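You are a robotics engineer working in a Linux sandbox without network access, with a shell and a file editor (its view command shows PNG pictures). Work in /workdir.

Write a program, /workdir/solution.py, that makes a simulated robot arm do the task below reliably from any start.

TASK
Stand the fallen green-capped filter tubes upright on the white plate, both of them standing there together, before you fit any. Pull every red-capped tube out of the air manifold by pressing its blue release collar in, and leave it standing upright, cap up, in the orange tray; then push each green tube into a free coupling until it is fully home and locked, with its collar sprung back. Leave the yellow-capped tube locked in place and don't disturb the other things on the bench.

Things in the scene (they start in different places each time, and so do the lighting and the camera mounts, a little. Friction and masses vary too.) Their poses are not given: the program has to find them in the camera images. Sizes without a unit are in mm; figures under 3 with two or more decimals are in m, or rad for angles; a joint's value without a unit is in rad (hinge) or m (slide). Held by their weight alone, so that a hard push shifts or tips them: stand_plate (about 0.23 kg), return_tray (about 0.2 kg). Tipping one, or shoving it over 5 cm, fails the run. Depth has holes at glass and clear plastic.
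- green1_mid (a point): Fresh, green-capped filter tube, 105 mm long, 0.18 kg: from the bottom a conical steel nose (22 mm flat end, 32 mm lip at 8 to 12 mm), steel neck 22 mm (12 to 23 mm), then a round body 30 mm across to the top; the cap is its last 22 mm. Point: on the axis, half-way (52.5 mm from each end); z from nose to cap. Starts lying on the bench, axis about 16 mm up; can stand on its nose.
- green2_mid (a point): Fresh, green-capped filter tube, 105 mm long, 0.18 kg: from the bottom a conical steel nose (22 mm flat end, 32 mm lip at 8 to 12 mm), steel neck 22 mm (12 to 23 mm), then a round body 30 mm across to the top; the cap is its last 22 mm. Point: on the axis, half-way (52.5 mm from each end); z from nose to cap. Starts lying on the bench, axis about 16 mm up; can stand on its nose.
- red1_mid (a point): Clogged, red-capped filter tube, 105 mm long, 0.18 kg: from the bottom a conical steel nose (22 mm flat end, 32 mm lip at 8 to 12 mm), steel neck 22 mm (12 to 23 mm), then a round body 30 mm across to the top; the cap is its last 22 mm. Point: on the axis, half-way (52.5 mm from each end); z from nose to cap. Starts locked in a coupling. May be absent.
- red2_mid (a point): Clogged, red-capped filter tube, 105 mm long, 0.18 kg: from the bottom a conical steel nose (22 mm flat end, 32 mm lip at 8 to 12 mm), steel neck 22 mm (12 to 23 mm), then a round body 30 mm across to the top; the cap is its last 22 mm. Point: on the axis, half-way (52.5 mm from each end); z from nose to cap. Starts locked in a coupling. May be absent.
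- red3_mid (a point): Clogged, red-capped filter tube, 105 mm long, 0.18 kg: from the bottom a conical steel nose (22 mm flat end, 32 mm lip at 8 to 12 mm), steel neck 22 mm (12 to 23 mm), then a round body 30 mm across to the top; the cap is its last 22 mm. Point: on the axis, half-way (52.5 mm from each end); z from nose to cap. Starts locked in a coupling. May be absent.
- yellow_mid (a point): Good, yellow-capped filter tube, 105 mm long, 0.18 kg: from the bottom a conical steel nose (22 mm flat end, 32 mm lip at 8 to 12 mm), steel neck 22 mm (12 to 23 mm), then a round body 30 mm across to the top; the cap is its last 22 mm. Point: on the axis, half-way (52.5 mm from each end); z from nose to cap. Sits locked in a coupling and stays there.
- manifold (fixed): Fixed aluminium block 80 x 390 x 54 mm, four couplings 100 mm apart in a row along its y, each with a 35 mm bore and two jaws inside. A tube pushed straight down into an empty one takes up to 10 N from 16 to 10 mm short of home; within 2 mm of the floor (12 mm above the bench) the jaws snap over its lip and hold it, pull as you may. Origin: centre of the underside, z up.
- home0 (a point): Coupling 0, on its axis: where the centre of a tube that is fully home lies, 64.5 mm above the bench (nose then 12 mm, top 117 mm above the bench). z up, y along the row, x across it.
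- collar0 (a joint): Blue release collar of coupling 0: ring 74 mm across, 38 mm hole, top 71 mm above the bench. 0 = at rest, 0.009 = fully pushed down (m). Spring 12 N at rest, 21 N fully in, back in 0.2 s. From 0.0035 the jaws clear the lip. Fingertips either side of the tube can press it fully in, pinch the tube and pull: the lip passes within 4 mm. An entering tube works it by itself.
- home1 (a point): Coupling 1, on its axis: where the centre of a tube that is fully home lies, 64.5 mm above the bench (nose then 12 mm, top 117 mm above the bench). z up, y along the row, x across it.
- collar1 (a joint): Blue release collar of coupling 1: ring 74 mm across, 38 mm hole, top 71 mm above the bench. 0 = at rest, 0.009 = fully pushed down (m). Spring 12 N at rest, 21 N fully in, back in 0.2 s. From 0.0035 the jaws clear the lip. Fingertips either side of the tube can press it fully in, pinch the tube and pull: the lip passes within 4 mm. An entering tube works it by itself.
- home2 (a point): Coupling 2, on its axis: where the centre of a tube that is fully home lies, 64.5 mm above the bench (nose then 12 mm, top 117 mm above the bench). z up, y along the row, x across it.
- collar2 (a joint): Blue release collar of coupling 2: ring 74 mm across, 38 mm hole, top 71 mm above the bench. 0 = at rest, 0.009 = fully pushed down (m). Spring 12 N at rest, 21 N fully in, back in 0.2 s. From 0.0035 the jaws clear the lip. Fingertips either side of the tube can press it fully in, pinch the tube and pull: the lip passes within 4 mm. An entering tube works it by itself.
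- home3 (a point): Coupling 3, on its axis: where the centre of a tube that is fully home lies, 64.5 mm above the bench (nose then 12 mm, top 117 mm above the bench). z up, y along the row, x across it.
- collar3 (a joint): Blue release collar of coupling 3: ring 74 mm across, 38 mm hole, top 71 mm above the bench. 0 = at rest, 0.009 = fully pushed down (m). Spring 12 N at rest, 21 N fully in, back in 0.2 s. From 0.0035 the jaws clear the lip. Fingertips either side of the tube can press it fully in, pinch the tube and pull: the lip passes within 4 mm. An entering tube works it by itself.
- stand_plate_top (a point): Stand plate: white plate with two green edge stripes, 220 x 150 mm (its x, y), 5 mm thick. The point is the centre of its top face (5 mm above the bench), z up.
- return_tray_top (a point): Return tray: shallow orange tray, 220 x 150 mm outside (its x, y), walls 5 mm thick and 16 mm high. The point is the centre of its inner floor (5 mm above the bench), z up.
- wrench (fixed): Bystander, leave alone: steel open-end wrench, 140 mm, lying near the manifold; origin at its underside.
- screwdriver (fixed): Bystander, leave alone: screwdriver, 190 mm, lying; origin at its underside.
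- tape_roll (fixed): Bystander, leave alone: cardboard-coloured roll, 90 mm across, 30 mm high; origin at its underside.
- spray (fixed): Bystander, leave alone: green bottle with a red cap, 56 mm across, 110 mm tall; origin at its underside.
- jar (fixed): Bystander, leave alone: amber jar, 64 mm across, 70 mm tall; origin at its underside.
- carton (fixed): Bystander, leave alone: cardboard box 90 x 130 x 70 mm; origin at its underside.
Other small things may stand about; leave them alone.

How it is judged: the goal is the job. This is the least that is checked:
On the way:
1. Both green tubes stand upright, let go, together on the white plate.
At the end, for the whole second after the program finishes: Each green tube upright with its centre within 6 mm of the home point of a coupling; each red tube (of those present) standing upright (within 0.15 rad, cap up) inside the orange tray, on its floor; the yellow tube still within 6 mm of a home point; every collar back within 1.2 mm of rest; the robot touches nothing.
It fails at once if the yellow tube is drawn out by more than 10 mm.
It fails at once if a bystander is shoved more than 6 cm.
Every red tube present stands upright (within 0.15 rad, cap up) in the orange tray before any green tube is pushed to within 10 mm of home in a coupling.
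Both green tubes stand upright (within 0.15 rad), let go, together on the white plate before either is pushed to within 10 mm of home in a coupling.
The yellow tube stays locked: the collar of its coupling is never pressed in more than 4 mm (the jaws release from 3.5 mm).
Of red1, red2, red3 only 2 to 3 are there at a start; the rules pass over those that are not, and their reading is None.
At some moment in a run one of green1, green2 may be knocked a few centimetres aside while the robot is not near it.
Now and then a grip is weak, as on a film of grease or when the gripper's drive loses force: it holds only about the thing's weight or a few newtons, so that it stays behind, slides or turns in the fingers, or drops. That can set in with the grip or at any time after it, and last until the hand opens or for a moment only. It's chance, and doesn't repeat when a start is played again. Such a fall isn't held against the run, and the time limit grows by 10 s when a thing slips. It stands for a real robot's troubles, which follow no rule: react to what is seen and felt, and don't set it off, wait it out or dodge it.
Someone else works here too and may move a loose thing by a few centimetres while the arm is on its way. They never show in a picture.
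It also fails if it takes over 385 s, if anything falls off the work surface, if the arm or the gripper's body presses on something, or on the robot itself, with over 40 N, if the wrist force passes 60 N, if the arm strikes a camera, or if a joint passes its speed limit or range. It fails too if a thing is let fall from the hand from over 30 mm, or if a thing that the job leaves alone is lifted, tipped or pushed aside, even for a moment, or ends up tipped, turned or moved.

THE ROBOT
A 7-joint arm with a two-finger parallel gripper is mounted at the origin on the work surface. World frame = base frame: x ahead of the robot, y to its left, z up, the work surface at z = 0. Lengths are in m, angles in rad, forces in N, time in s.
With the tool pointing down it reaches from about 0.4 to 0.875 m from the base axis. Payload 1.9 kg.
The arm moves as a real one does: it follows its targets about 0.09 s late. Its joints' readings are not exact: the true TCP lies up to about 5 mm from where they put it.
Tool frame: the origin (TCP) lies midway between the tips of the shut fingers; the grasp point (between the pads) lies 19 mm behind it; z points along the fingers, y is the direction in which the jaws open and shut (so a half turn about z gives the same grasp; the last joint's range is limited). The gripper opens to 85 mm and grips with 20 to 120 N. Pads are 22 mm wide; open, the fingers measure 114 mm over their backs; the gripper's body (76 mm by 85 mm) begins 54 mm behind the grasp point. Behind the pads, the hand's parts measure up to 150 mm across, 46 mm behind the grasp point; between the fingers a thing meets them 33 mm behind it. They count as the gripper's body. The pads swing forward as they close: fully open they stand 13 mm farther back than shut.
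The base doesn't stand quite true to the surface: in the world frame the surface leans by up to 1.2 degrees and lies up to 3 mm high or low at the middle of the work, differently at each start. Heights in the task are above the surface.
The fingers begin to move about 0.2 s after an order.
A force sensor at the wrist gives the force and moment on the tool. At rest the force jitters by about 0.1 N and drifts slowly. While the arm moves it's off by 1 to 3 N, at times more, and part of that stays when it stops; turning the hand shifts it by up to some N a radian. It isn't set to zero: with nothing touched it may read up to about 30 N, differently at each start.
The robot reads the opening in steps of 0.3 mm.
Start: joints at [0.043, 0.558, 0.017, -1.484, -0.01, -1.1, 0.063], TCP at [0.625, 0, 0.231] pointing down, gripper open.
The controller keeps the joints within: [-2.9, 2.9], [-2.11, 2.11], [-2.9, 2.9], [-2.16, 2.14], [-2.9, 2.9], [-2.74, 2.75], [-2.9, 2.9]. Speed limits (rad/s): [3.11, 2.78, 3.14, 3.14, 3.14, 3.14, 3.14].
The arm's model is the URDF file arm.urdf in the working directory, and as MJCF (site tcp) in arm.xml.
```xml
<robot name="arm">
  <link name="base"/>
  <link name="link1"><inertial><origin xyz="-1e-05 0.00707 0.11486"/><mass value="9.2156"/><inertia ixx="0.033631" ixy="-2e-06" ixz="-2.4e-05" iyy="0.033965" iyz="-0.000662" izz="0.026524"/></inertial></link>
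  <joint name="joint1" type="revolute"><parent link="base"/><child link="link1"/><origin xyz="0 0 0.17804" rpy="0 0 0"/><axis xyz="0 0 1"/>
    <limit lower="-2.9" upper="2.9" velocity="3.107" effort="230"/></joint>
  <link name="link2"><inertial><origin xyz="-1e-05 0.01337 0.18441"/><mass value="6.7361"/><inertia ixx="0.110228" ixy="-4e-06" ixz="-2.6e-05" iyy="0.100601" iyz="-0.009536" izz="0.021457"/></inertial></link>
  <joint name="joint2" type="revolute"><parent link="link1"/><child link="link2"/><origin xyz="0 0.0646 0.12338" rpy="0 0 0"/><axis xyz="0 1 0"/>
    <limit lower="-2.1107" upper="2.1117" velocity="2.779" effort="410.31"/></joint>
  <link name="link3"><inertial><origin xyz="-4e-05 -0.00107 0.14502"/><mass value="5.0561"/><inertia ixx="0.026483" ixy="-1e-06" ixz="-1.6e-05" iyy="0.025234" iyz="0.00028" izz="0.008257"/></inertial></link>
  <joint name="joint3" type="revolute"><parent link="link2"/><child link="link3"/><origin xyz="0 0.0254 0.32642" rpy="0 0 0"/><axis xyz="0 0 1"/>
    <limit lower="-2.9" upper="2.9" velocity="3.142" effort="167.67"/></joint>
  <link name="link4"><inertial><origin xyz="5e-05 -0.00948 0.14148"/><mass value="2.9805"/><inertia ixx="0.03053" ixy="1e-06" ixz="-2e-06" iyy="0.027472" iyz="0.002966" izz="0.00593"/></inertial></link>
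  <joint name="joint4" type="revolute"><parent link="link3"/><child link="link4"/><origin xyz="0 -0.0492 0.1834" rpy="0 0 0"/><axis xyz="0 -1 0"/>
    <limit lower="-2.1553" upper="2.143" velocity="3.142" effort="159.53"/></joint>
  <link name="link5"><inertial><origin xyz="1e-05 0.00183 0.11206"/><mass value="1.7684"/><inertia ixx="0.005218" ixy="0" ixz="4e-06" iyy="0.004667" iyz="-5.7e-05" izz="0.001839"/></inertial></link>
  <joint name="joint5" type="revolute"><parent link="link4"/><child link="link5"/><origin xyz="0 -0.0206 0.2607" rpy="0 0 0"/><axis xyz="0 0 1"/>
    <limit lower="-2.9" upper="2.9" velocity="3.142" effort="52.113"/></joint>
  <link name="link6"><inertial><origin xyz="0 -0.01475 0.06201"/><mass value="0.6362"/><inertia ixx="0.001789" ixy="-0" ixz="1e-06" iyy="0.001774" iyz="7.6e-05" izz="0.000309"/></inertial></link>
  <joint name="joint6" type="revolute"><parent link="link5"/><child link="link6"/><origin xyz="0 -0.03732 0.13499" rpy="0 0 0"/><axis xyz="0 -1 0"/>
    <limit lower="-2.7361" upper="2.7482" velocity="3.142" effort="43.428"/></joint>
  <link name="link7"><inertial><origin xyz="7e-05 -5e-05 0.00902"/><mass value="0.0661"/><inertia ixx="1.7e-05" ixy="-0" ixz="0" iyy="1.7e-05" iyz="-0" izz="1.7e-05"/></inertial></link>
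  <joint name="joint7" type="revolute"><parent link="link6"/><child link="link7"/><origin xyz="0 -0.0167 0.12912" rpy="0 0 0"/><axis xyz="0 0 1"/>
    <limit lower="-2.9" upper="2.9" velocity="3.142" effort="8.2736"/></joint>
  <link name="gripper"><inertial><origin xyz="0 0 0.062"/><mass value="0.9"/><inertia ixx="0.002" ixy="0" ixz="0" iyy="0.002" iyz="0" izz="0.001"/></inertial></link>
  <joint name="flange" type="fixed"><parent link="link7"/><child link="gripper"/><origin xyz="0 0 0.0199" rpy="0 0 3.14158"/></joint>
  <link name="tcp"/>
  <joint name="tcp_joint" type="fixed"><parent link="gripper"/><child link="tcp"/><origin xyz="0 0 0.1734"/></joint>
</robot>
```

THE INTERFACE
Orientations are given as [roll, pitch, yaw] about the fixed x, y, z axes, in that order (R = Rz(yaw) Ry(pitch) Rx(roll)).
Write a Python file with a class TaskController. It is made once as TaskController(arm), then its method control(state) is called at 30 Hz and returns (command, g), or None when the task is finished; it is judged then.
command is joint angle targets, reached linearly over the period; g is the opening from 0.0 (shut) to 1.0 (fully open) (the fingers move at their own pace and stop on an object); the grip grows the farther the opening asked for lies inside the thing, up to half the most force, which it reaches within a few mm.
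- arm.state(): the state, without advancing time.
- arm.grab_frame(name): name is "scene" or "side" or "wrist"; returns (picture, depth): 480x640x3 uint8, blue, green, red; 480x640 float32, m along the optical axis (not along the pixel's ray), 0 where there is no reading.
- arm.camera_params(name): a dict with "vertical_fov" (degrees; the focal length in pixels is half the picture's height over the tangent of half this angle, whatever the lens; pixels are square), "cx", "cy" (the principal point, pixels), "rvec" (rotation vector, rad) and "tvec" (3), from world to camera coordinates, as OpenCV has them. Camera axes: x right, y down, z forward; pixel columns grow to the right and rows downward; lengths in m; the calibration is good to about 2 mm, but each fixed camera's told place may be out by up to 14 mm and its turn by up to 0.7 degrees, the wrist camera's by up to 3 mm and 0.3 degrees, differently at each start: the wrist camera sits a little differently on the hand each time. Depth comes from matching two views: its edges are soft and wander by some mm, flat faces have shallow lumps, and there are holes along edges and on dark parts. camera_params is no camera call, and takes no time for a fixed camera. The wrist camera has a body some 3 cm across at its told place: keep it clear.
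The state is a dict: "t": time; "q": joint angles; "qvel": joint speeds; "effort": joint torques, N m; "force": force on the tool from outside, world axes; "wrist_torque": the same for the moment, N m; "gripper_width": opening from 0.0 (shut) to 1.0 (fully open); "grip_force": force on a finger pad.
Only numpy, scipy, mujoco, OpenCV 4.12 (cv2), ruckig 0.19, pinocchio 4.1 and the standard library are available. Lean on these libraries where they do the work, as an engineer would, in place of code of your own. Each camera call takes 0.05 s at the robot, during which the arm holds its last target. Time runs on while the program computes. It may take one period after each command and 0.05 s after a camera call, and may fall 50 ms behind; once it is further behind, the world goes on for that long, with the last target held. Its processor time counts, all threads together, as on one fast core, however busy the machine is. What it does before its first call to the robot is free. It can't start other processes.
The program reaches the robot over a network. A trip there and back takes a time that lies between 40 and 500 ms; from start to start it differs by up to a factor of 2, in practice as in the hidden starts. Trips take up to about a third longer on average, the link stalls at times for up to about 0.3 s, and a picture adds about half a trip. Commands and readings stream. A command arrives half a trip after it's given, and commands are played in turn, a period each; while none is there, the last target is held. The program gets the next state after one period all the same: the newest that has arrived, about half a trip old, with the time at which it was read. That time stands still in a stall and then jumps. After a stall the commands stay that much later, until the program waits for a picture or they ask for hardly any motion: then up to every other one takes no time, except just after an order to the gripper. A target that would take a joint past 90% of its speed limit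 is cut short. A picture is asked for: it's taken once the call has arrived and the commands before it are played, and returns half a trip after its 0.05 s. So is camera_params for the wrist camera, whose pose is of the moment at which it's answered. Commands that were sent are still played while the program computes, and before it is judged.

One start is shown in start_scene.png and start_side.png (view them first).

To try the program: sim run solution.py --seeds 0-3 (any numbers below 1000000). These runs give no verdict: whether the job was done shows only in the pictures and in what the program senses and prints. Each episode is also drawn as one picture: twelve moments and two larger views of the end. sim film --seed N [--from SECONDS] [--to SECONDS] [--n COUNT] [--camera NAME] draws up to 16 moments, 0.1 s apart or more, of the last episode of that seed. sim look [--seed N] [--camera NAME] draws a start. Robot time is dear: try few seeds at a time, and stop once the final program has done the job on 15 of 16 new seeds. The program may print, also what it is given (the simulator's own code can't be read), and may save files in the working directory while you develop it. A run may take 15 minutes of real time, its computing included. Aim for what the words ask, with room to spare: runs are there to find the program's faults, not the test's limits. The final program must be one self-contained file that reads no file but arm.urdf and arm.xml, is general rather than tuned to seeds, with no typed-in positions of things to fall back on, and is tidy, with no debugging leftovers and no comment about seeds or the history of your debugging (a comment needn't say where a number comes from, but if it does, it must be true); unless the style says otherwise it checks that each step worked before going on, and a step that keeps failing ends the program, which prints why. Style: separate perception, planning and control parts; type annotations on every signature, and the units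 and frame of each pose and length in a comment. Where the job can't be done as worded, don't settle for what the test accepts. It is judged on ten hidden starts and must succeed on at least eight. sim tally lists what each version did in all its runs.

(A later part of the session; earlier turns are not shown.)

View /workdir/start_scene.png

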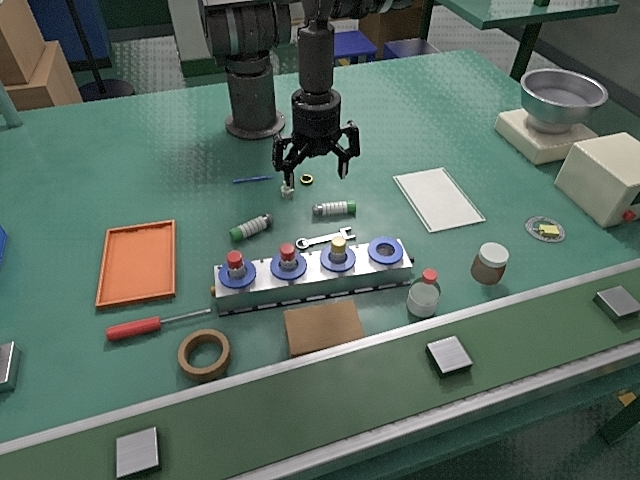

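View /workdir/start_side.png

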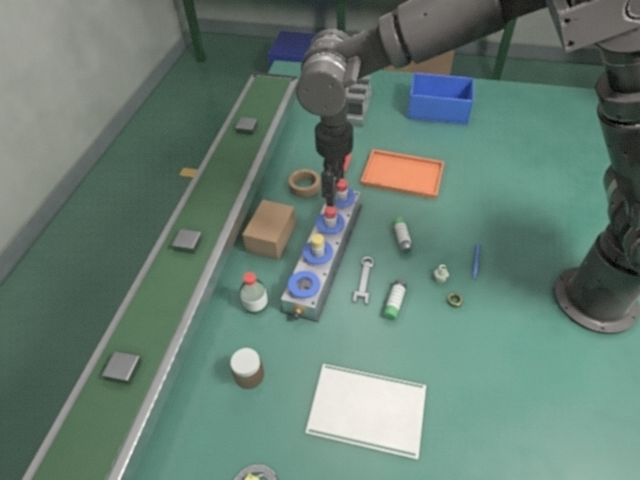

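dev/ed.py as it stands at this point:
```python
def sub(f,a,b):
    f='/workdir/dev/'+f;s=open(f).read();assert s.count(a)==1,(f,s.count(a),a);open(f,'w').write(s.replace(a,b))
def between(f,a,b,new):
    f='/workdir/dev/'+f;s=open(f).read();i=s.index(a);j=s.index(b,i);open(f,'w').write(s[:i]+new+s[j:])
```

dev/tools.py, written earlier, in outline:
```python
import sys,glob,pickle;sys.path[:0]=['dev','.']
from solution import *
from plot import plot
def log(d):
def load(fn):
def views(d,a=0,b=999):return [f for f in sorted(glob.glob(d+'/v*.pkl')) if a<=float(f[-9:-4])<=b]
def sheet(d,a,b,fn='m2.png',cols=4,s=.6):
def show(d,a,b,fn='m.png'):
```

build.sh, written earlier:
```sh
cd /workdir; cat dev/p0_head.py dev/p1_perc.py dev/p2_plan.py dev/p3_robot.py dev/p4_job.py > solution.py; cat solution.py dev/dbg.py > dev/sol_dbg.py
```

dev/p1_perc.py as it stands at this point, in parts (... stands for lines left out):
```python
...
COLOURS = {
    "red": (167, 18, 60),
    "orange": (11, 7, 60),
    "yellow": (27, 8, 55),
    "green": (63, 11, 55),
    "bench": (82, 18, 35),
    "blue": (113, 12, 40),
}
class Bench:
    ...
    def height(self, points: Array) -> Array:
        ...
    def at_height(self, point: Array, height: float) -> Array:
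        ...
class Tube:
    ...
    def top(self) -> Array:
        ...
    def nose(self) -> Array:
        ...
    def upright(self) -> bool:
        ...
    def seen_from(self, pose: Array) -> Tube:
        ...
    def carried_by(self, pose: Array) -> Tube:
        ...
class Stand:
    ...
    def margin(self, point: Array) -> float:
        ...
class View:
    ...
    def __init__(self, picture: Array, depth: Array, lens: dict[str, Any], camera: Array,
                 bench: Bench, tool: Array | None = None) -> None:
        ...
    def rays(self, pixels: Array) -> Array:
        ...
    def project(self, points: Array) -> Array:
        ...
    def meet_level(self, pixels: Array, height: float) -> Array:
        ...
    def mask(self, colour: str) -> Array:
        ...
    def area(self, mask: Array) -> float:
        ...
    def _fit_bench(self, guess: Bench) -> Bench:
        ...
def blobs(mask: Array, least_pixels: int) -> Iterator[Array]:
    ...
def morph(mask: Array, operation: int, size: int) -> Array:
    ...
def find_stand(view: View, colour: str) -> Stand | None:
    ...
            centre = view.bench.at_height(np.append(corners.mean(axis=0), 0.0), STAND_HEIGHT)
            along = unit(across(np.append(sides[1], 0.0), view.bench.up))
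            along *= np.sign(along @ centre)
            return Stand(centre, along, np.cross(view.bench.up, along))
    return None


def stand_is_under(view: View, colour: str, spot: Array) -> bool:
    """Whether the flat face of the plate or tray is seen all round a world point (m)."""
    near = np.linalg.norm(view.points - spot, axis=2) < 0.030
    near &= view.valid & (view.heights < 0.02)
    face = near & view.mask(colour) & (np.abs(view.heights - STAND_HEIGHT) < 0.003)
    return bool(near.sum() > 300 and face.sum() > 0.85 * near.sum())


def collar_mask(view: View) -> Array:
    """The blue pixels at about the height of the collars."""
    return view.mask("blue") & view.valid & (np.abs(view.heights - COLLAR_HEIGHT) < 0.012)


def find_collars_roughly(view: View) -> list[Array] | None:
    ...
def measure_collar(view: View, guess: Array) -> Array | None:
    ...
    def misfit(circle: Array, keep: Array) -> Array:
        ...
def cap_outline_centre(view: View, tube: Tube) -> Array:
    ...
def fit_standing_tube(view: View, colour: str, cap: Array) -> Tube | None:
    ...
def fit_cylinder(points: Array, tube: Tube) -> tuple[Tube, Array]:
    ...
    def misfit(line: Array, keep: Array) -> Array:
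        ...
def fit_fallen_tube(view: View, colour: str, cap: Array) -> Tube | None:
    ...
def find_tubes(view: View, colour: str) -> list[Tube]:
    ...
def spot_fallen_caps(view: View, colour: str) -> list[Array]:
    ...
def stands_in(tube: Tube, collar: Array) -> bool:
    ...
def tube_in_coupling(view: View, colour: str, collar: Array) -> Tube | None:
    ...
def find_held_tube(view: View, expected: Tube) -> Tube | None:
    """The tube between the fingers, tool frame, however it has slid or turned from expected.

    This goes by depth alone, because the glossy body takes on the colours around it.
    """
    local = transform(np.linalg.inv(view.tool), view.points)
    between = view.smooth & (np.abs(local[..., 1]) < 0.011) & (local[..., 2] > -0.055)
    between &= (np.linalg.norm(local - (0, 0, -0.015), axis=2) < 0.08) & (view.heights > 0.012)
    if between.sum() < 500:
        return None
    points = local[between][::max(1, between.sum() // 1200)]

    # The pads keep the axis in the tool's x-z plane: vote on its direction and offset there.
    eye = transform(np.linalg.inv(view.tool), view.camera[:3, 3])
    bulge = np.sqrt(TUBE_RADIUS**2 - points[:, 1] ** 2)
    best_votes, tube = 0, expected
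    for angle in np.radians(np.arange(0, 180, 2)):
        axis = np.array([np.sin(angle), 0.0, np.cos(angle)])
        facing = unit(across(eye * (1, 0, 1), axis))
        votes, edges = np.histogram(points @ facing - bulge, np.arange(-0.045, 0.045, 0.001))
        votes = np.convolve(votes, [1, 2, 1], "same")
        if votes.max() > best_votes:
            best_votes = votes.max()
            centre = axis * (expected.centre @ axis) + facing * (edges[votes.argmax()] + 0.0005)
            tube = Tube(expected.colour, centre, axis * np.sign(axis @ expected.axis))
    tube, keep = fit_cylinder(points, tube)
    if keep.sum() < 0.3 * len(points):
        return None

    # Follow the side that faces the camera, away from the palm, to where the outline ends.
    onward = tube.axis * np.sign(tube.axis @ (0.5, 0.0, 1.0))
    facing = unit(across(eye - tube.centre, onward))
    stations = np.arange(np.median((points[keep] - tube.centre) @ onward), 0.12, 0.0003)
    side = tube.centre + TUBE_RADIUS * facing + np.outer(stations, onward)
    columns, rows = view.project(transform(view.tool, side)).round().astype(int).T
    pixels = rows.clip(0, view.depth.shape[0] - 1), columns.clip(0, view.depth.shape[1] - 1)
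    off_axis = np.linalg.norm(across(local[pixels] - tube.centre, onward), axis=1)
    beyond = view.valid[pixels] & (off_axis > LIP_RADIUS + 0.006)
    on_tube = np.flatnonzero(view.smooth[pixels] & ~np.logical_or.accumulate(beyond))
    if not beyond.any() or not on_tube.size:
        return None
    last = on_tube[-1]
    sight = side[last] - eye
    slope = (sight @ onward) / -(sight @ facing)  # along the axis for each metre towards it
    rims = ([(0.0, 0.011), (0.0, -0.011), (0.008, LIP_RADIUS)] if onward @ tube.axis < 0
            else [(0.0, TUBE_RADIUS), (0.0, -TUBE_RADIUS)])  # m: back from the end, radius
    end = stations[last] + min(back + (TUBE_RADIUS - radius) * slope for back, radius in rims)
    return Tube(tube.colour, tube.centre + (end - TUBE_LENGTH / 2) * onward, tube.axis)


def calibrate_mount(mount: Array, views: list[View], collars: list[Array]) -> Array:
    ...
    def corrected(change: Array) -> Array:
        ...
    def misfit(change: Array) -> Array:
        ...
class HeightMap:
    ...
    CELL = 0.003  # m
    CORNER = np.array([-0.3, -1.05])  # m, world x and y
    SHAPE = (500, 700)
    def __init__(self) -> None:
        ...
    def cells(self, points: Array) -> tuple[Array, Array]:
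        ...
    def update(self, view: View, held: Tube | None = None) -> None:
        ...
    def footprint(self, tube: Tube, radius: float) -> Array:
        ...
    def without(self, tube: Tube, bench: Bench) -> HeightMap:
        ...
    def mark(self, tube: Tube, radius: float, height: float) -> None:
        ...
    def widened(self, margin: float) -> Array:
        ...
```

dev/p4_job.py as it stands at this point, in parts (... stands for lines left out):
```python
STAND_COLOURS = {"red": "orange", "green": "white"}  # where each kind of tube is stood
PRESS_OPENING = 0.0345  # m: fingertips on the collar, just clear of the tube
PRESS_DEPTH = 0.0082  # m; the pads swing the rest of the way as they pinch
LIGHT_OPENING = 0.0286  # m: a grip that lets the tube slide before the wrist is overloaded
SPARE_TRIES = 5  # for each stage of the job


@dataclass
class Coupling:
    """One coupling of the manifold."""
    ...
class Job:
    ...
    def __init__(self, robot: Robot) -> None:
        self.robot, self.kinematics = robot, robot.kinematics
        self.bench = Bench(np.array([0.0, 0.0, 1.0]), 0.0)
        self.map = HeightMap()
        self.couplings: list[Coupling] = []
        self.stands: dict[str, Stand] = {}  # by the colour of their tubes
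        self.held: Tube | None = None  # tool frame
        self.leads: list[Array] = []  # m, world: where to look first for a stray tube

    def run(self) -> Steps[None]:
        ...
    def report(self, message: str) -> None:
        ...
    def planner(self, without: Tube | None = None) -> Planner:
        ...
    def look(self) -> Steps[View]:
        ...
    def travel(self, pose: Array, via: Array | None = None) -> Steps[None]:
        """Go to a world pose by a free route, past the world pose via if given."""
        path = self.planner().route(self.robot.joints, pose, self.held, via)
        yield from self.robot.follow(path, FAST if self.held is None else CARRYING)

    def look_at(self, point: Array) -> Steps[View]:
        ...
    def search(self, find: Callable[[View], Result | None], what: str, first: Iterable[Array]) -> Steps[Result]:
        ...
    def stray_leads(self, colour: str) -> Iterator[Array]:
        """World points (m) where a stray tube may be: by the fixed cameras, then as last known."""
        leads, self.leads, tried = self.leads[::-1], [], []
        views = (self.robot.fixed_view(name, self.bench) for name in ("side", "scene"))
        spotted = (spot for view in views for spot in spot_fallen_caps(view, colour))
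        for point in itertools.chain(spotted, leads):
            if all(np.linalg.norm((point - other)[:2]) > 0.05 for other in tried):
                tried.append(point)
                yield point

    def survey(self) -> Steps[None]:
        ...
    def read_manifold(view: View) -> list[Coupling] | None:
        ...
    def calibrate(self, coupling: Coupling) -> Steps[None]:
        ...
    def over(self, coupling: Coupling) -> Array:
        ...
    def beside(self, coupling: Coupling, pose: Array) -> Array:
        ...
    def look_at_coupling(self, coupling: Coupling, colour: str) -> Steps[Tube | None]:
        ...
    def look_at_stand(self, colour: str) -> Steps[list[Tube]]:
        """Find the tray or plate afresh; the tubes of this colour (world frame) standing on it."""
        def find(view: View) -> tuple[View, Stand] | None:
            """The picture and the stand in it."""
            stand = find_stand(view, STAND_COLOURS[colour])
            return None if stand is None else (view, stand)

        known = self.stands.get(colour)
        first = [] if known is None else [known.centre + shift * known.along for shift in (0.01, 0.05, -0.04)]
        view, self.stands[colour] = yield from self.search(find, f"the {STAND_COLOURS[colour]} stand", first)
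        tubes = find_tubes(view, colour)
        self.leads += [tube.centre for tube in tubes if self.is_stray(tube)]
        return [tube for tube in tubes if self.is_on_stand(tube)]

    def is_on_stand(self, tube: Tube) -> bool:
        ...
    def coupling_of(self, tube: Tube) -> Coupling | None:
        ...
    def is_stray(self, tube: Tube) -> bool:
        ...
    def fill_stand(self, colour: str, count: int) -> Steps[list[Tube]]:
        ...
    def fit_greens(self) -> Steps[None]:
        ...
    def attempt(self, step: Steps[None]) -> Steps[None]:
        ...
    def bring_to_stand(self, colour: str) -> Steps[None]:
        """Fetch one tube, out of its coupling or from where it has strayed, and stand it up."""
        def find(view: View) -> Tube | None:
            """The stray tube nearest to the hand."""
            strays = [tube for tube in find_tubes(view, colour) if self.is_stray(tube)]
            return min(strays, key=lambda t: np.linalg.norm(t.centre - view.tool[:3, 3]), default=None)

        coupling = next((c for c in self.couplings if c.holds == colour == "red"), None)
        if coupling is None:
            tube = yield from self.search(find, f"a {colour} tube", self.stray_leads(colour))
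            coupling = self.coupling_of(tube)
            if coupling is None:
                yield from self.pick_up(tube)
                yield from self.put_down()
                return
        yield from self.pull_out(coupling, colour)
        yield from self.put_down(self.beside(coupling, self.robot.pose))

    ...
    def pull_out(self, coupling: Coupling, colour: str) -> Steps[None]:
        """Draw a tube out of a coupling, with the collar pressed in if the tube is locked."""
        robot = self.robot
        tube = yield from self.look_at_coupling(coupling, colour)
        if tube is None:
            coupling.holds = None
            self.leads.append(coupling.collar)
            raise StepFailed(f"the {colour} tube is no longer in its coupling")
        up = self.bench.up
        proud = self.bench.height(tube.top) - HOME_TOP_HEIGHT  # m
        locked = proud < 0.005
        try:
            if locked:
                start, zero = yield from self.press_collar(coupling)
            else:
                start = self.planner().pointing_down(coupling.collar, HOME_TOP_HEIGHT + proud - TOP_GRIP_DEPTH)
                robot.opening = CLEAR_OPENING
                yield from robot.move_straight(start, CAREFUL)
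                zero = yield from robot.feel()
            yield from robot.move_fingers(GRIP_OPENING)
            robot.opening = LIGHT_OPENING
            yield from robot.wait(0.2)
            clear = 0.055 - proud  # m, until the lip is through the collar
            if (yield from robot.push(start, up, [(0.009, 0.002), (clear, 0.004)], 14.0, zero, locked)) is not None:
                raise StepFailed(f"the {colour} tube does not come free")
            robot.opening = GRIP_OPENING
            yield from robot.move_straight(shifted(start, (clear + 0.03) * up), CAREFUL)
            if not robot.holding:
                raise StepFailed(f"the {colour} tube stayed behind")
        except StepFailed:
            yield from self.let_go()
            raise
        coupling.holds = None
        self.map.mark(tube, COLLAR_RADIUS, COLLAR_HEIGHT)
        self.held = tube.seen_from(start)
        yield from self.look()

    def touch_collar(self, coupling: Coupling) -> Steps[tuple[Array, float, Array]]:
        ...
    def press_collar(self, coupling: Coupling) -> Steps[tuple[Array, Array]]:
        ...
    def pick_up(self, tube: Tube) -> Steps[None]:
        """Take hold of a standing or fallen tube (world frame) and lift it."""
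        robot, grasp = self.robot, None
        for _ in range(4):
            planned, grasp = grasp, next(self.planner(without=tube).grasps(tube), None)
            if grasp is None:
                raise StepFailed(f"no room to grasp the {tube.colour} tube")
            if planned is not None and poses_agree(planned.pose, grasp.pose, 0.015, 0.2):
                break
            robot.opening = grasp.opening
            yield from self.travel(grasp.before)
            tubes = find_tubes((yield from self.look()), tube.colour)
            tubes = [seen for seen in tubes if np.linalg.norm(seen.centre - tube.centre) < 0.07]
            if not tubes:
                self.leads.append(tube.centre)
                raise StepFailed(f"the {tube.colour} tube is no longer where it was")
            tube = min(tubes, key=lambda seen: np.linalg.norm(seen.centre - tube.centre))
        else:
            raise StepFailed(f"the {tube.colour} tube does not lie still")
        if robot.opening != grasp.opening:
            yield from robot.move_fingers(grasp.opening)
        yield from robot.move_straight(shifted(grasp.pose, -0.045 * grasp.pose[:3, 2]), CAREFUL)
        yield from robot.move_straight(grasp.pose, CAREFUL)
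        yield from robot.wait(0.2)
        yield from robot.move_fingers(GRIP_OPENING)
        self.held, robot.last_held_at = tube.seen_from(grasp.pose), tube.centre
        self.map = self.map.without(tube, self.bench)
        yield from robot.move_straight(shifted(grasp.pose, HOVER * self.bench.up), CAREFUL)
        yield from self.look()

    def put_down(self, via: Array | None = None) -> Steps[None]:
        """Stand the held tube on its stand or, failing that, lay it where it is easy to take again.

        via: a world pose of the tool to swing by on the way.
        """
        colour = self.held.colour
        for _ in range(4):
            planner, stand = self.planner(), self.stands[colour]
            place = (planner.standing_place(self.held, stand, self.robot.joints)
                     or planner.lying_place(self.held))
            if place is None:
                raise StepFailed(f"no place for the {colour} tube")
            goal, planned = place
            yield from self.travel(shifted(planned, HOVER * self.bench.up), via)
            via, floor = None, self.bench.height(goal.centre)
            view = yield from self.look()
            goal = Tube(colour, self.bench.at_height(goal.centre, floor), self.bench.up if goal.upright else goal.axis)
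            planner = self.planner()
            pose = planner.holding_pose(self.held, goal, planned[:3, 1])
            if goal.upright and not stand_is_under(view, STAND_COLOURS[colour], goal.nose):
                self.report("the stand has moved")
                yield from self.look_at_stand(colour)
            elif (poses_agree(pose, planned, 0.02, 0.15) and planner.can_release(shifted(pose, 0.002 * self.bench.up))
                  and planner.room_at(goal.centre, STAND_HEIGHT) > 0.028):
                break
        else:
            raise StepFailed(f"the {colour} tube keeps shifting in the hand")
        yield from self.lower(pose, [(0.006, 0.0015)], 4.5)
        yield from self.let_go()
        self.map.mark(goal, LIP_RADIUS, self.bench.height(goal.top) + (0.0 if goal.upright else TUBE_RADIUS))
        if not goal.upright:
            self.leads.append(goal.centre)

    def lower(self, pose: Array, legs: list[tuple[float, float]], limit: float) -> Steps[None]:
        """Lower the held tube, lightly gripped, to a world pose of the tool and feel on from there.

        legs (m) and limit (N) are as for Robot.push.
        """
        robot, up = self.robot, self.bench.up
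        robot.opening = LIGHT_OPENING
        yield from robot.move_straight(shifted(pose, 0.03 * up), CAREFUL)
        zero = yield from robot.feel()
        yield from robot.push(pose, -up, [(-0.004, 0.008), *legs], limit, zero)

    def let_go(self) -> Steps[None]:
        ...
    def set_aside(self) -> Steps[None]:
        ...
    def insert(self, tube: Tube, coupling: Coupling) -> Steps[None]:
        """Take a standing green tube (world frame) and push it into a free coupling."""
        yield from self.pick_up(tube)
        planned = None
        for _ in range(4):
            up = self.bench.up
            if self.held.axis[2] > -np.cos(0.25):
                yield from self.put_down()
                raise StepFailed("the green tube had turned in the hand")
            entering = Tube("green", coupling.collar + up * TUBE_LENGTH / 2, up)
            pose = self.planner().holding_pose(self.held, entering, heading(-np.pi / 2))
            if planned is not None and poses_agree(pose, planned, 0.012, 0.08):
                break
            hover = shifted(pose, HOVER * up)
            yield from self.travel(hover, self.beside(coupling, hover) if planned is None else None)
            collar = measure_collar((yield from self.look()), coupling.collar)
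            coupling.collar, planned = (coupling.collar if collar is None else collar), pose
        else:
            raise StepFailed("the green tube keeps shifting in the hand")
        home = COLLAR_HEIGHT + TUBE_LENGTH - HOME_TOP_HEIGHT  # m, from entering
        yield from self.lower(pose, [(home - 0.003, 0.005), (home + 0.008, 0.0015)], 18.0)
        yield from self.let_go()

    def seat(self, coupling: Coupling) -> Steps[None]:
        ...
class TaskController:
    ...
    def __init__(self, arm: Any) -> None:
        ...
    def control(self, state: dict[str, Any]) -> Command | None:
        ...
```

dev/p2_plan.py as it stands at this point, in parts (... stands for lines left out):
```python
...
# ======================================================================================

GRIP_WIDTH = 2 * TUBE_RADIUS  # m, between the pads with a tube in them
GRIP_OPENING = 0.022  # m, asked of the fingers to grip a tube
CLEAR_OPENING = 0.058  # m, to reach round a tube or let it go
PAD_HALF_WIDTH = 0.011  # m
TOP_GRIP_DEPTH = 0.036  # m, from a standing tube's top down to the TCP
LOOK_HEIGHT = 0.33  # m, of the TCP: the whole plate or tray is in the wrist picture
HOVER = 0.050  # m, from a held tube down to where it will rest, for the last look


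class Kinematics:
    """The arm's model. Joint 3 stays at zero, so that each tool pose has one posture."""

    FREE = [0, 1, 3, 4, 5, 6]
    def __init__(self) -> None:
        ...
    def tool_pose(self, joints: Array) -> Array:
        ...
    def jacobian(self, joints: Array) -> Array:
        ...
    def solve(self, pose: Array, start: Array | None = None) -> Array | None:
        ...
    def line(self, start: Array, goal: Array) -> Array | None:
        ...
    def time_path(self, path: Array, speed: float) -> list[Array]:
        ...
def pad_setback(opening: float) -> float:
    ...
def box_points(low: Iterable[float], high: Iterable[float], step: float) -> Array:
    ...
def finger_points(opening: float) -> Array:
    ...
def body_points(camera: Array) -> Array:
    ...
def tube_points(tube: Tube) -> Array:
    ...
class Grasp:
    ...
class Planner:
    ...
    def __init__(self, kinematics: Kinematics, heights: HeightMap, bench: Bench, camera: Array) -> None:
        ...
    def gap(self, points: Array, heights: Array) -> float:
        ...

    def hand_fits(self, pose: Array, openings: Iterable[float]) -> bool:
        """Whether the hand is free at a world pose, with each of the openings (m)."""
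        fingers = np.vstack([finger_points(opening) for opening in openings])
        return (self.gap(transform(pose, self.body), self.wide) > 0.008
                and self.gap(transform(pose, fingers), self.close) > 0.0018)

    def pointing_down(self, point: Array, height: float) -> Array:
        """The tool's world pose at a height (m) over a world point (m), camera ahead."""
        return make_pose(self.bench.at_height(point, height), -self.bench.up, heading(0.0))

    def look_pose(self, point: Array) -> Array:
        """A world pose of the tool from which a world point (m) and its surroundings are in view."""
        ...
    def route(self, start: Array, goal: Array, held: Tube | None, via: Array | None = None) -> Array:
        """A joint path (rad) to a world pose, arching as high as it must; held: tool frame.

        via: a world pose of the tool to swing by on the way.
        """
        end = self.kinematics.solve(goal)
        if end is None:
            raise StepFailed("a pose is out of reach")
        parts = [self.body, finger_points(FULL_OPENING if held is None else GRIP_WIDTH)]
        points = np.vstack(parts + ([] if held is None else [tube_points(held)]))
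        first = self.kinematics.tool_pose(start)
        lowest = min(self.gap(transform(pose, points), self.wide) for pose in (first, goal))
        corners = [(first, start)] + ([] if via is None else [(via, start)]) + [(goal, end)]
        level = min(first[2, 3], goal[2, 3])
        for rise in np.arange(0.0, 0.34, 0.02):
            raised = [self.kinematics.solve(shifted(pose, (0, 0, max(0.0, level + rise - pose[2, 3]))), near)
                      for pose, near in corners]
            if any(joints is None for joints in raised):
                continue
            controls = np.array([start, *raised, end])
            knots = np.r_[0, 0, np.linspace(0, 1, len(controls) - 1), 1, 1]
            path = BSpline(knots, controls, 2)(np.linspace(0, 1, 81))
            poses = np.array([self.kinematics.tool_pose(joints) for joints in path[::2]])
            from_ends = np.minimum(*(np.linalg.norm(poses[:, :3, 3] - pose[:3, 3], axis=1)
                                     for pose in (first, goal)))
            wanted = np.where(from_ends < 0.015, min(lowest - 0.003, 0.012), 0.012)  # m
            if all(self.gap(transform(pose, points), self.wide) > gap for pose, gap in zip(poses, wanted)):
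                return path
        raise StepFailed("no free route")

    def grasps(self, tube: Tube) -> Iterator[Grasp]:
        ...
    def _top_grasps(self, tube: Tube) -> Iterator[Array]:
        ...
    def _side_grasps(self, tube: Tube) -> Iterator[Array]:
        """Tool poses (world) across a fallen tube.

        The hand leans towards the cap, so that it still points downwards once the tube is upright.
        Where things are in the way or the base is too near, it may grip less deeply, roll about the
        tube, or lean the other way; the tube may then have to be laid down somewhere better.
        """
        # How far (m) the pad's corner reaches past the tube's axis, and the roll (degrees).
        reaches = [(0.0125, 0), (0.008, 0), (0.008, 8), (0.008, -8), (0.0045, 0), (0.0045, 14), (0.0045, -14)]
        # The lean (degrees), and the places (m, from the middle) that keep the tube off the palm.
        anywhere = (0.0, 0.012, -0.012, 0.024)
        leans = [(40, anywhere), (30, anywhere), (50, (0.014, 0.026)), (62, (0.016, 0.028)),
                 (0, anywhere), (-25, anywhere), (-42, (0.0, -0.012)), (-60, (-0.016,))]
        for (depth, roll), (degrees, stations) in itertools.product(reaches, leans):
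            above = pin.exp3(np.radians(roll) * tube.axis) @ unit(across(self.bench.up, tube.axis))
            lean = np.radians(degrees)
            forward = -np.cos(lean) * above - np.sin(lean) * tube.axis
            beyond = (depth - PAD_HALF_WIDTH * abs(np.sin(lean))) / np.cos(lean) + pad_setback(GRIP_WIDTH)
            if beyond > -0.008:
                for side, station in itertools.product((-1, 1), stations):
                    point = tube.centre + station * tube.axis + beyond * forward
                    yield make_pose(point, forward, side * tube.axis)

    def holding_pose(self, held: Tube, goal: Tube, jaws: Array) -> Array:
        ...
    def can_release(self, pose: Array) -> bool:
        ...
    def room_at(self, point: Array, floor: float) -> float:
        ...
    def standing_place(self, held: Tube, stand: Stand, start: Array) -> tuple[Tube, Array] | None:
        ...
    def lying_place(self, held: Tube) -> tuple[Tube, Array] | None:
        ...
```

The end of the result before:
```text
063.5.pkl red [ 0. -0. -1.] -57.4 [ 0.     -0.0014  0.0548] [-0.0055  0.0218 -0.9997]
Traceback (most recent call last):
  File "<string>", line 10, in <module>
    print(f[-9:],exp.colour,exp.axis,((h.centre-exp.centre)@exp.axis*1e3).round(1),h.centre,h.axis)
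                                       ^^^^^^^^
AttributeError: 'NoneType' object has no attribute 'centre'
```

```bash
cd /workdir; python3 - <<'E'
import sys;sys.path.insert(0,'dev')
from ed import *
sub('p1_perc.py','''    off_axis = np.linalg.norm(across(local[pixels] - tube.centre, onward), axis=1)
    beyond = view.valid[pixels] & (off_axis > LIP_RADIUS + 0.006)
    on_tube = np.flatnonzero(view.smooth[pixels] & ~np.logical_or.accumulate(beyond))
    if not beyond.any() or not on_tube.size:
        return None
    last = on_tube[-1]
    sight = side[last] - eye
''','''    beyond = view.valid[pixels] & (np.linalg.norm(local[pixels] - side, axis=1) > 0.028)
    if not beyond.any():
        return None
    on_tube = np.flatnonzero(view.valid[pixels][:beyond.argmax()])
    last = (on_tube.max(initial=0) + beyond.argmax()) // 2  # the middle of any hole at the edge
    sight = side[last] - eye
''')
E
sh dev/build.sh; cat > dev/h.py <<'E'
from tools import *
for d in sorted(glob.glob(sys.argv[1])):
  exp=None
  for f in views(d):
    v=load(f)
    if not v.r['held']:exp=None;continue
    if exp is None:exp=Tube(**v.r['held'])
    h=find_held_tube(v,exp)
    print(f[-9:],exp.colour,exp.axis,h and (((h.centre-exp.centre)@exp.axis*1e3).round(1).item(),h.centre,h.axis))
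E
python3 dev/h.py 'data/r22*'
```

```text
063.5.pkl red [ 0. -0. -1.] (1.9, array([-0.0003, -0.0001, -0.0045]), array([-0.0055,  0.0218, -0.9997]))
066.3.pkl red [ 0. -0. -1.] (2.1, array([-0.0002,  0.0001, -0.0048]), array([-0.0072,  0.0155, -0.9999]))
097.3.pkl red [-0.  0. -1.] (2.3, array([-0.0005, -0.0001, -0.0055]), array([-0.0097,  0.0184, -0.9998]))
101.0.pkl red [-0.  0. -1.] (3.0, array([-0.0006,  0.0001, -0.0062]), array([-0.0072,  0.019 , -0.9998]))
118.8.pkl red [ 0.  0. -1.] (1.4, array([0.006 , 0.0003, 0.0151]), array([-0.1488,  0.0027, -0.9889]))
121.1.pkl red [ 0.  0. -1.] (1.6, array([0.006 , 0.0002, 0.0149]), array([-0.1468,  0.0028, -0.9892]))
144.1.pkl green [-0.766   0.     -0.6428] (-2.9, array([ 0.0021,  0.0006, -0.0055]), array([-0.7645, -0.0084, -0.6446]))
147.3.pkl green [-0.766   0.     -0.6428] (-3.3, array([ 0.0025,  0.0004, -0.0055]), array([-0.7669, -0.0088, -0.6417]))
030.0.pkl green [-0.766   0.     -0.6428] (-0.0, array([ 0.0001,  0.0002, -0.0076]), array([-0.7653, -0.0016, -0.6437]))
033.1.pkl green [-0.766   0.     -0.6428] (-0.4, array([ 0.0005,  0.0002, -0.0075]), array([-0.7665, -0.0028, -0.6422]))
052.2.pkl green [-0.766   0.     -0.6428] (-3.0, array([ 0.0023,  0.0001, -0.0058]), array([-0.7663,  0.0083, -0.6425]))
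055.4.pkl green [-0.766   0.     -0.6428] (-2.9, array([ 0.0024,  0.0001, -0.0059]), array([-0.7669,  0.0122, -0.6416]))
073.8.pkl green [-0.766   0.     -0.6428] (1.0, array([-0.0028,  0.0003, -0.0058]), array([-0.7047,  0.0045, -0.7095]))
076.8.pkl green [-0.766   0.     -0.6428] (0.7, array([-0.0026,  0.0002, -0.0056]), array([-0.7054,  0.0008, -0.7088]))
106.3.pkl red [-0. -0. -1.] (1.1, array([ 0.    , -0.0005, -0.0036]), array([-0.0053,  0.029 , -0.9996]))
108.8.pkl red [-0. -0. -1.] (1.3, array([ 0.0001, -0.0003, -0.0037]), array([-0.0048,  0.0246, -0.9997]))
133.8.pkl red [ 0. -0. -1.] (-0.1, array([-0.0005,  0.    , -0.0022]), array([-0.0044,  0.0037, -1.    ]))
136.7.pkl red [ 0. -0. -1.] (-1.3, array([-0.0005, -0.0001, -0.0009]), array([-0.0026,  0.0106, -0.9999]))
161.7.pkl red [ 0.  0. -1.] (3.3, array([-0.0004, -0.0001, -0.0053]), array([-0.0105,  0.0099, -0.9999]))
165.4.pkl red [ 0.  0. -1.] (2.0, array([-0.0004,  0.0003, -0.004 ]), array([-0.0101,  0.0039, -0.9999]))
182.5.pkl green [ 0. -0. -1.] (0.5, array([ 0.0022, -0.    ,  0.016 ]), array([-0.0118,  0.0088, -0.9999]))
184.9.pkl green [ 0. -0. -1.] (0.6, array([0.0022, 0.0001, 0.0159]), array([-0.0134,  0.0042, -0.9999]))
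205.0.pkl green [ 0. -0. -1.] (0.9, array([ 0.0018, -0.0001,  0.0156]), array([-0.0026,  0.0051, -1.    ]))
208.2.pkl green [ 0. -0. -1.] (3.7, array([ 0.002 , -0.0001,  0.0128]), array([-0.0095,  0.0076, -0.9999]))
028.4.pkl green [-0.766  -0.     -0.6428] (0.3, array([ 0.    ,  0.0002, -0.008 ]), array([-0.7656, -0.007 , -0.6433]))
031.5.pkl green [-0.766  -0.     -0.6428] (-0.7, array([ 0.0009,  0.0002, -0.0074]), array([-0.7655, -0.0052, -0.6435]))
052.0.pkl green [-0.866  0.    -0.5  ] (2.5, array([-0.0018,  0.0002, -0.0105]), array([-0.8636, -0.01  , -0.5041]))
054.3.pkl green [-0.866  0.    -0.5  ] (2.7, array([-0.0018,  0.0002, -0.0108]), array([-0.8628, -0.0072, -0.5054]))
073.2.pkl green [-1.  0. -0.] (-8.0, array([-0.004 ,  0.0002, -0.013 ]), array([-0.9999, -0.0062, -0.014 ]))
075.2.pkl green [-1.  0. -0.] (-7.9, array([-0.0041,  0.0002, -0.013 ]), array([-0.9999, -0.0042, -0.0098]))
093.1.pkl green [-0.766  -0.     -0.6428] (-0.2, array([ 0.0005,  0.0003, -0.0079]), array([-0.7661, -0.0107, -0.6426]))
096.2.pkl green [-0.766  -0.     -0.6428] (-0.2, array([ 0.0006,  0.0001, -0.008 ]), array([-0.7661, -0.0098, -0.6427]))
097.6.pkl green [-0.766  -0.     -0.6428] (-1.2, array([ 0.0014,  0.0002, -0.0073]), array([-0.7661, -0.0083, -0.6426]))
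099.6.pkl green [-0.766  -0.     -0.6428] (-0.3, array([ 0.0006,  0.0002, -0.0078]), array([-0.7649, -0.0079, -0.6441]))
101.7.pkl green [-0.766  -0.     -0.6428] (-0.1, array([ 0.0005,  0.0002, -0.008 ]), array([-0.7653, -0.01  , -0.6436]))
103.1.pkl green [-0.766  -0.     -0.6428] (-0.6, array([ 0.0009,  0.0003, -0.0077]), array([-0.7657, -0.0131, -0.6431]))
132.1.pkl red [-0.  0. -1.] (3.4, array([-0.0005,  0.0002, -0.0055]), array([-0.0099,  0.0038, -0.9999]))
134.8.pkl red [-0.  0. -1.] (2.1, array([-0.0006,  0.0003, -0.0042]), array([-0.0093, -0.0029, -1.    ]))
158.4.pkl red [-0.  0. -1.] (-0.7, array([-0.0007,  0.0004, -0.0014]), array([-0.0037, -0.0055, -1.    ]))
161.5.pkl red [-0.  0. -1.] (-0.3, array([-0.0007,  0.0005, -0.0019]), array([-0.0059, -0.009 , -0.9999]))
177.5.pkl green [-0.  0. -1.] (3.9, array([0.0008, 0.0006, 0.0126]), array([-0.0077, -0.0078, -0.9999]))
180.1.pkl green [-0.  0. -1.] (2.1, array([0.0003, 0.0005, 0.0144]), array([-0.0038, -0.0083, -1.    ]))
199.2.pkl green [ 0. -0. -1.] (2.0, array([0.0026, 0.0004, 0.0145]), array([-0.0102, -0.0044, -0.9999]))
202.2.pkl green [ 0. -0. -1.] (2.5, array([0.0026, 0.0004, 0.014 ]), array([-0.0105, -0.0089, -0.9999]))
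```

```bash
cd /workdir; python3 - <<'E'
import sys;sys.path.insert(0,'dev')
from ed import *
P='p1_perc.py';L='p2_plan.py';J='p4_job.py'
sub(P,'''    return Tube(tube.colour, tube.centre + (end - TUBE_LENGTH / 2) * onward, tube.axis)
''','''    centre = tube.centre + (end - TUBE_LENGTH / 2) * onward
    return Tube(tube.colour, centre * (1, 0, 1), unit(tube.axis * (1, 0, 1)))
''')
between(P,'def stand_is_under(','def collar_mask','''def stand_is_missing(view: View, colour: str, spot: Array) -> bool:
    """Whether something other than the flat face of the stand shows round a world point (m)."""
    near = view.smooth & (np.linalg.norm(view.points - spot, axis=2) < 0.026)
    face = view.mask(colour) & (np.abs(view.heights - STAND_HEIGHT) < 0.004)
    return bool(np.sum(near & ~face) > 100 + 0.15 * near.sum())


''')
sub(J,'not stand_is_under(','stand_is_missing(')
between(L,'        lowest = min(self.gap','        corners =','''        ends = [(pose[:3, 3], self.gap(transform(pose, points), self.wide)) for pose in (first, goal)]
''')
sub(L,'for rise in np.arange(0.0, 0.34, 0.02):','for rise in np.arange(0.0, max(0.02, 0.42 - level), 0.02):')
between(L,'            from_ends =','            if all(self.gap','''            wanted = np.min([gap - 0.004 + 0.3 * np.linalg.norm(poses[:, :3, 3] - point, axis=1)
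                             for point, gap in ends], axis=0).clip(max=ROUTE_GAP)  # less near a tight end
''')
sub(L,'LOOK_HEIGHT = ','ROUTE_GAP = 0.018  # m, kept above everything on the way\nLOOK_HEIGHT = ')
sub(L,'''    def pointing_down(''','''    def headroom(self, tube: Tube) -> float:
        """The height (m) of a carried tube (world frame) above the things beneath and beside it."""
        return self.gap(tube_points(tube), self.wide)

    def pointing_down(''')
sub(J,'''        path = self.planner().route(self.robot.joints, pose, self.held, via)
''','''        planner, start = self.planner(), self.robot.pose
        if self.held is not None and (headroom := planner.headroom(self.held.carried_by(start))) < 0.008:
            yield from self.robot.move_straight(shifted(start, (0.015 - headroom) * self.bench.up), CAREFUL / 2)
        path = planner.route(self.robot.joints, pose, self.held, via)
''')
between(L,'        reaches = [','            above = pin.exp3','''        deep, shallow = [(0.0125, 0), (0.008, 0), (0.008, 8), (0.008, -8)], [(0.0045, 0), (0.0045, 14), (0.0045, -14)]
        # The lean (degrees), and the places (m, from the middle) that keep the tube off the palm.
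        anywhere = (0.0, 0.012, -0.012, 0.024)
        forwards = [(40, anywhere), (30, anywhere), (50, (0.014, 0.026)), (62, (0.016, 0.028))]
        backwards = [(0, anywhere), (-25, anywhere), (-42, (0.0, -0.012)), (-60, (-0.016,))]
        for (depth, roll), (degrees, stations) in itertools.chain.from_iterable(
                itertools.product(reaches, leans) for reaches in (deep, shallow) for leans in (forwards, backwards)):
''')
sub(J,'LIGHT_OPENING = 0.0286','LIGHT_OPENING = 0.0292')
sub(J,'''            yield from robot.move_fingers(GRIP_OPENING)
            robot.opening = LIGHT_OPENING
            yield from robot.wait(0.2)
''','''            yield from robot.move_fingers(LIGHT_OPENING)
''')
sub(J,'''        yield from self.lower(pose, [(0.006, 0.0015)], 4.5)
''','''        spare = self.bench.height(pose[:3, 3]) - 0.03  # m, should the tube have slid up
        yield from self.lower(pose, [(0.005, 0.0015), (max(0.005, spare), 0.003)], 4.0)
''')
sub(J,'[(-0.004, 0.008), *legs]','[(-0.005, 0.006), *legs]')
sub(J,'(home - 0.003, 0.005)','(home - 0.006, 0.005)')
sub(J,'''        self.leads += [tube.centre for tube in tubes if self.is_stray(tube)]
''','''        self.in_sight = [tube for tube in tubes if self.is_stray(tube)]
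''')
sub(J,'''        self.leads: list''','''        self.in_sight: list[Tube] = []  # world frame: stray tubes in the last look at a stand
        self.leads: list''')
sub(J,'''            tube = yield from self.search(find, f"a {colour} tube", self.stray_leads(colour))
''','''            tube = (self.in_sight[0] if self.in_sight
                    else (yield from self.search(find, f"a {colour} tube", self.stray_leads(colour))))
''')
sub(J,'''        spotted = (spot for view in views for spot in spot_fallen_caps(view, colour))
''','''        middle = np.mean([coupling.collar for coupling in self.couplings], axis=0) * 0.75
        spotted = (spot for view in views
                   for spot in sorted(spot_fallen_caps(view, colour), key=lambda p: np.linalg.norm(p - middle)))
''')
E
cat >> dev/dbg.py <<'E'
_lower=Robot.push
def _push(self,start,direction,legs,limit,zero,reversing=False):
    r=yield from _lower(self,start,direction,legs,limit,zero,reversing)
    if len(legs)>1 and direction[2]<0:print(f"      {self.state['t']:.1f} contact at",None if r is None else round(r*1e3,1),'grip',round(self.state['grip_force']))
    return r
Robot.push=_push
E
sh dev/build.sh; rm -rf data/r224219*; time sim run dev/sol_dbg.py --seeds 4-7
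```

```text
seed 4: ran (217.41 s, 3.46 s of it while the program computed)
  peaks (forces smoothed over 0.04 s; joint_speed as a share of its limit): {'wrist_N': 27.02, 'joint_speed': 0.53}
  printed:
    DIR data/r225149686_16659
      3.6 s  the couplings hold ['yellow', 'red', 'red', 'red']
     18.8 s  0 of 2 green tubes on their stand
          34.4 contact at -1.7 grip 14
     38.6 s  1 of 2 green tubes on their stand
          59.1 contact at 3.4 grip 16
     62.9 s  2 of 2 green tubes on their stand
     66.0 s  0 of 3 red tubes on their stand
          94.2 contact at 3.4 grip 23
     98.0 s  1 of 3 red tubes on their stand
          125.2 contact at 0.4 grip 23
    128.9 s  2 of 3 red tubes on their stand
          156.4 contact at 0.8 grip 23
    160.1 s  3 of 3 red tubes on their stand
    163.3 s  2 of 2 green tubes on their stand
          183.1 contact at 55.1 grip 23
    186.1 s  green tube 0.3 mm short of home, collar -0.3 mm in
    188.4 s  1 of 1 green tubes on their stand
          210.6 contact at 60.2 grip 24
    213.6 s  green tube 0.5 mm short of home, collar -0.2 mm in
    215.9 s  3 of 3 red tubes on their stand
    215.9 s  done: red tubes in the tray, green tubes locked
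    delay 0.4778033333333334 mount [ 0.0741  0.0134 -0.1459]
seed 5: ran (212.57 s, 3.92 s of it while the program computed)
  peaks (forces smoothed over 0.04 s; joint_speed as a share of its limit): {'wrist_N': 29.25, 'joint_speed': 0.53}; upsets: ['green2 knocked at 54.2 s']
  printed:
    DIR data/r225149790_16660
      3.1 s  the couplings hold [None, 'yellow', 'red', 'red']
     18.3 s  0 of 2 green tubes on their stand
          36.3 contact at -0.4 grip 14
     40.2 s  1 of 2 green tubes on their stand
          58.0 contact at 0.9 grip 14
     62.6 s  0 of 2 green tubes on their stand
          77.5 contact at 1.8 grip 15
     81.5 s  1 of 2 green tubes on their stand
          100.2 contact at 2.4 grip 16
    103.9 s  2 of 2 green tubes on their stand
    106.8 s  0 of 2 red tubes on their stand
          130.7 contact at 1.4 grip 23
    134.2 s  1 of 2 red tubes on their stand
          158.5 contact at 0.4 grip 23
    162.1 s  2 of 2 red tubes on their stand
    165.1 s  2 of 2 green tubes on their stand
          182.7 contact at 53.9 grip 22
    185.5 s  green tube 0.0 mm short of home, collar 0.1 mm in
    187.5 s  1 of 1 green tubes on their stand
          206.1 contact at 54.2 grip 23
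    209.0 s  green tube 0.0 mm short of home, collar 0.1 mm in
    211.1 s  2 of 2 red tubes on their stand
    211.1 s  done: red tubes in the tray, green tubes locked
    delay 0.40749999999999986 mount [ 0.0721  0.0128 -0.1441]
seed 6: ran (195.61 s, 4.01 s of it while the program computed)
  peaks (forces smoothed over 0.04 s; joint_speed as a share of its limit): {'wrist_N': 26.76, 'joint_speed': 0.53}; upsets: ['green1 knocked at 19.1 s']
  printed:
    DIR data/r225149797_16662
      3.1 s  the couplings hold [None, 'red', 'red', 'yellow']
     18.6 s  0 of 2 green tubes on their stand
          35.6 contact at 2.0 grip 15
     39.5 s  0 of 2 green tubes on their stand
          57.9 contact at 3.0 grip 15
     61.9 s  1 of 2 green tubes on their stand
          80.0 contact at 0.4 grip 14
     83.9 s  2 of 2 green tubes on their stand
     87.0 s  0 of 2 red tubes on their stand
          111.9 contact at 2.4 grip 23
    115.4 s  1 of 2 red tubes on their stand
          140.2 contact at -0.3 grip 23
    143.8 s  2 of 2 red tubes on their stand
    146.9 s  2 of 2 green tubes on their stand
          165.0 contact at 55.8 grip 22
    167.8 s  green tube -0.0 mm short of home, collar 0.2 mm in
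    169.8 s  1 of 1 green tubes on their stand
          188.8 contact at 57.2 grip 23
    191.7 s  green tube 0.1 mm short of home, collar 0.0 mm in
    194.1 s  2 of 2 red tubes on their stand
    194.1 s  done: red tubes in the tray, green tubes locked
    delay 0.40750000000000036 mount [ 0.0742  0.0123 -0.1407]
seed 7: ran (244.83 s, 4.63 s of it while the program computed)
  peaks (forces smoothed over 0.04 s; joint_speed as a share of its limit): {'wrist_N': 26.5, 'joint_speed': 0.53}; upsets: ['green1 knocked at 37.2 s']
  printed:
    DIR data/r225150004_16658
      3.1 s  the couplings hold ['red', 'red', 'yellow', 'red']
     18.9 s  0 of 2 green tubes on their stand
          34.1 contact at 0.4 grip 16
     37.9 s  0 of 2 green tubes on their stand
          55.4 contact at 1.4 grip 16
     59.5 s  0 of 2 green tubes on their stand
          78.0 contact at -0.7 grip 15
     82.1 s  1 of 2 green tubes on their stand
          102.4 contact at 7.8 grip 15
    106.5 s  2 of 2 green tubes on their stand
    109.6 s  0 of 3 red tubes on their stand
          132.2 contact at -2.8 grip 23
    135.8 s  1 of 3 red tubes on their stand
          158.5 contact at -5.5 grip 24
    162.0 s  2 of 3 red tubes on their stand
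          188.2 contact at -1.0 grip 23
    191.7 s  3 of 3 red tubes on their stand
    194.8 s  2 of 2 green tubes on their stand
          213.6 contact at 58.6 grip 23
    216.4 s  green tube -0.3 mm short of home, collar 0.2 mm in
    218.3 s  1 of 1 green tubes on their stand
          238.2 contact at 60.1 grip 23
    241.1 s  green tube -0.4 mm short of home, collar 0.2 mm in
    243.4 s  3 of 3 red tubes on their stand
    243.4 s  done: red tubes in the tray, green tubes locked
    delay 0.4074999999999978 mount [ 0.074   0.0143 -0.1417]
seed 4 drawn, picture: /workdir/pics/film_9_4.png
seed 5 drawn, picture: /workdir/pics/film_9_5.png
seed 6 drawn, picture: /workdir/pics/film_9_6.png
seed 7 drawn, picture: /workdir/pics/film_9_7.png
4 run

real	3m46.203s
user	0m0.026s
sys	0m0.004s
```

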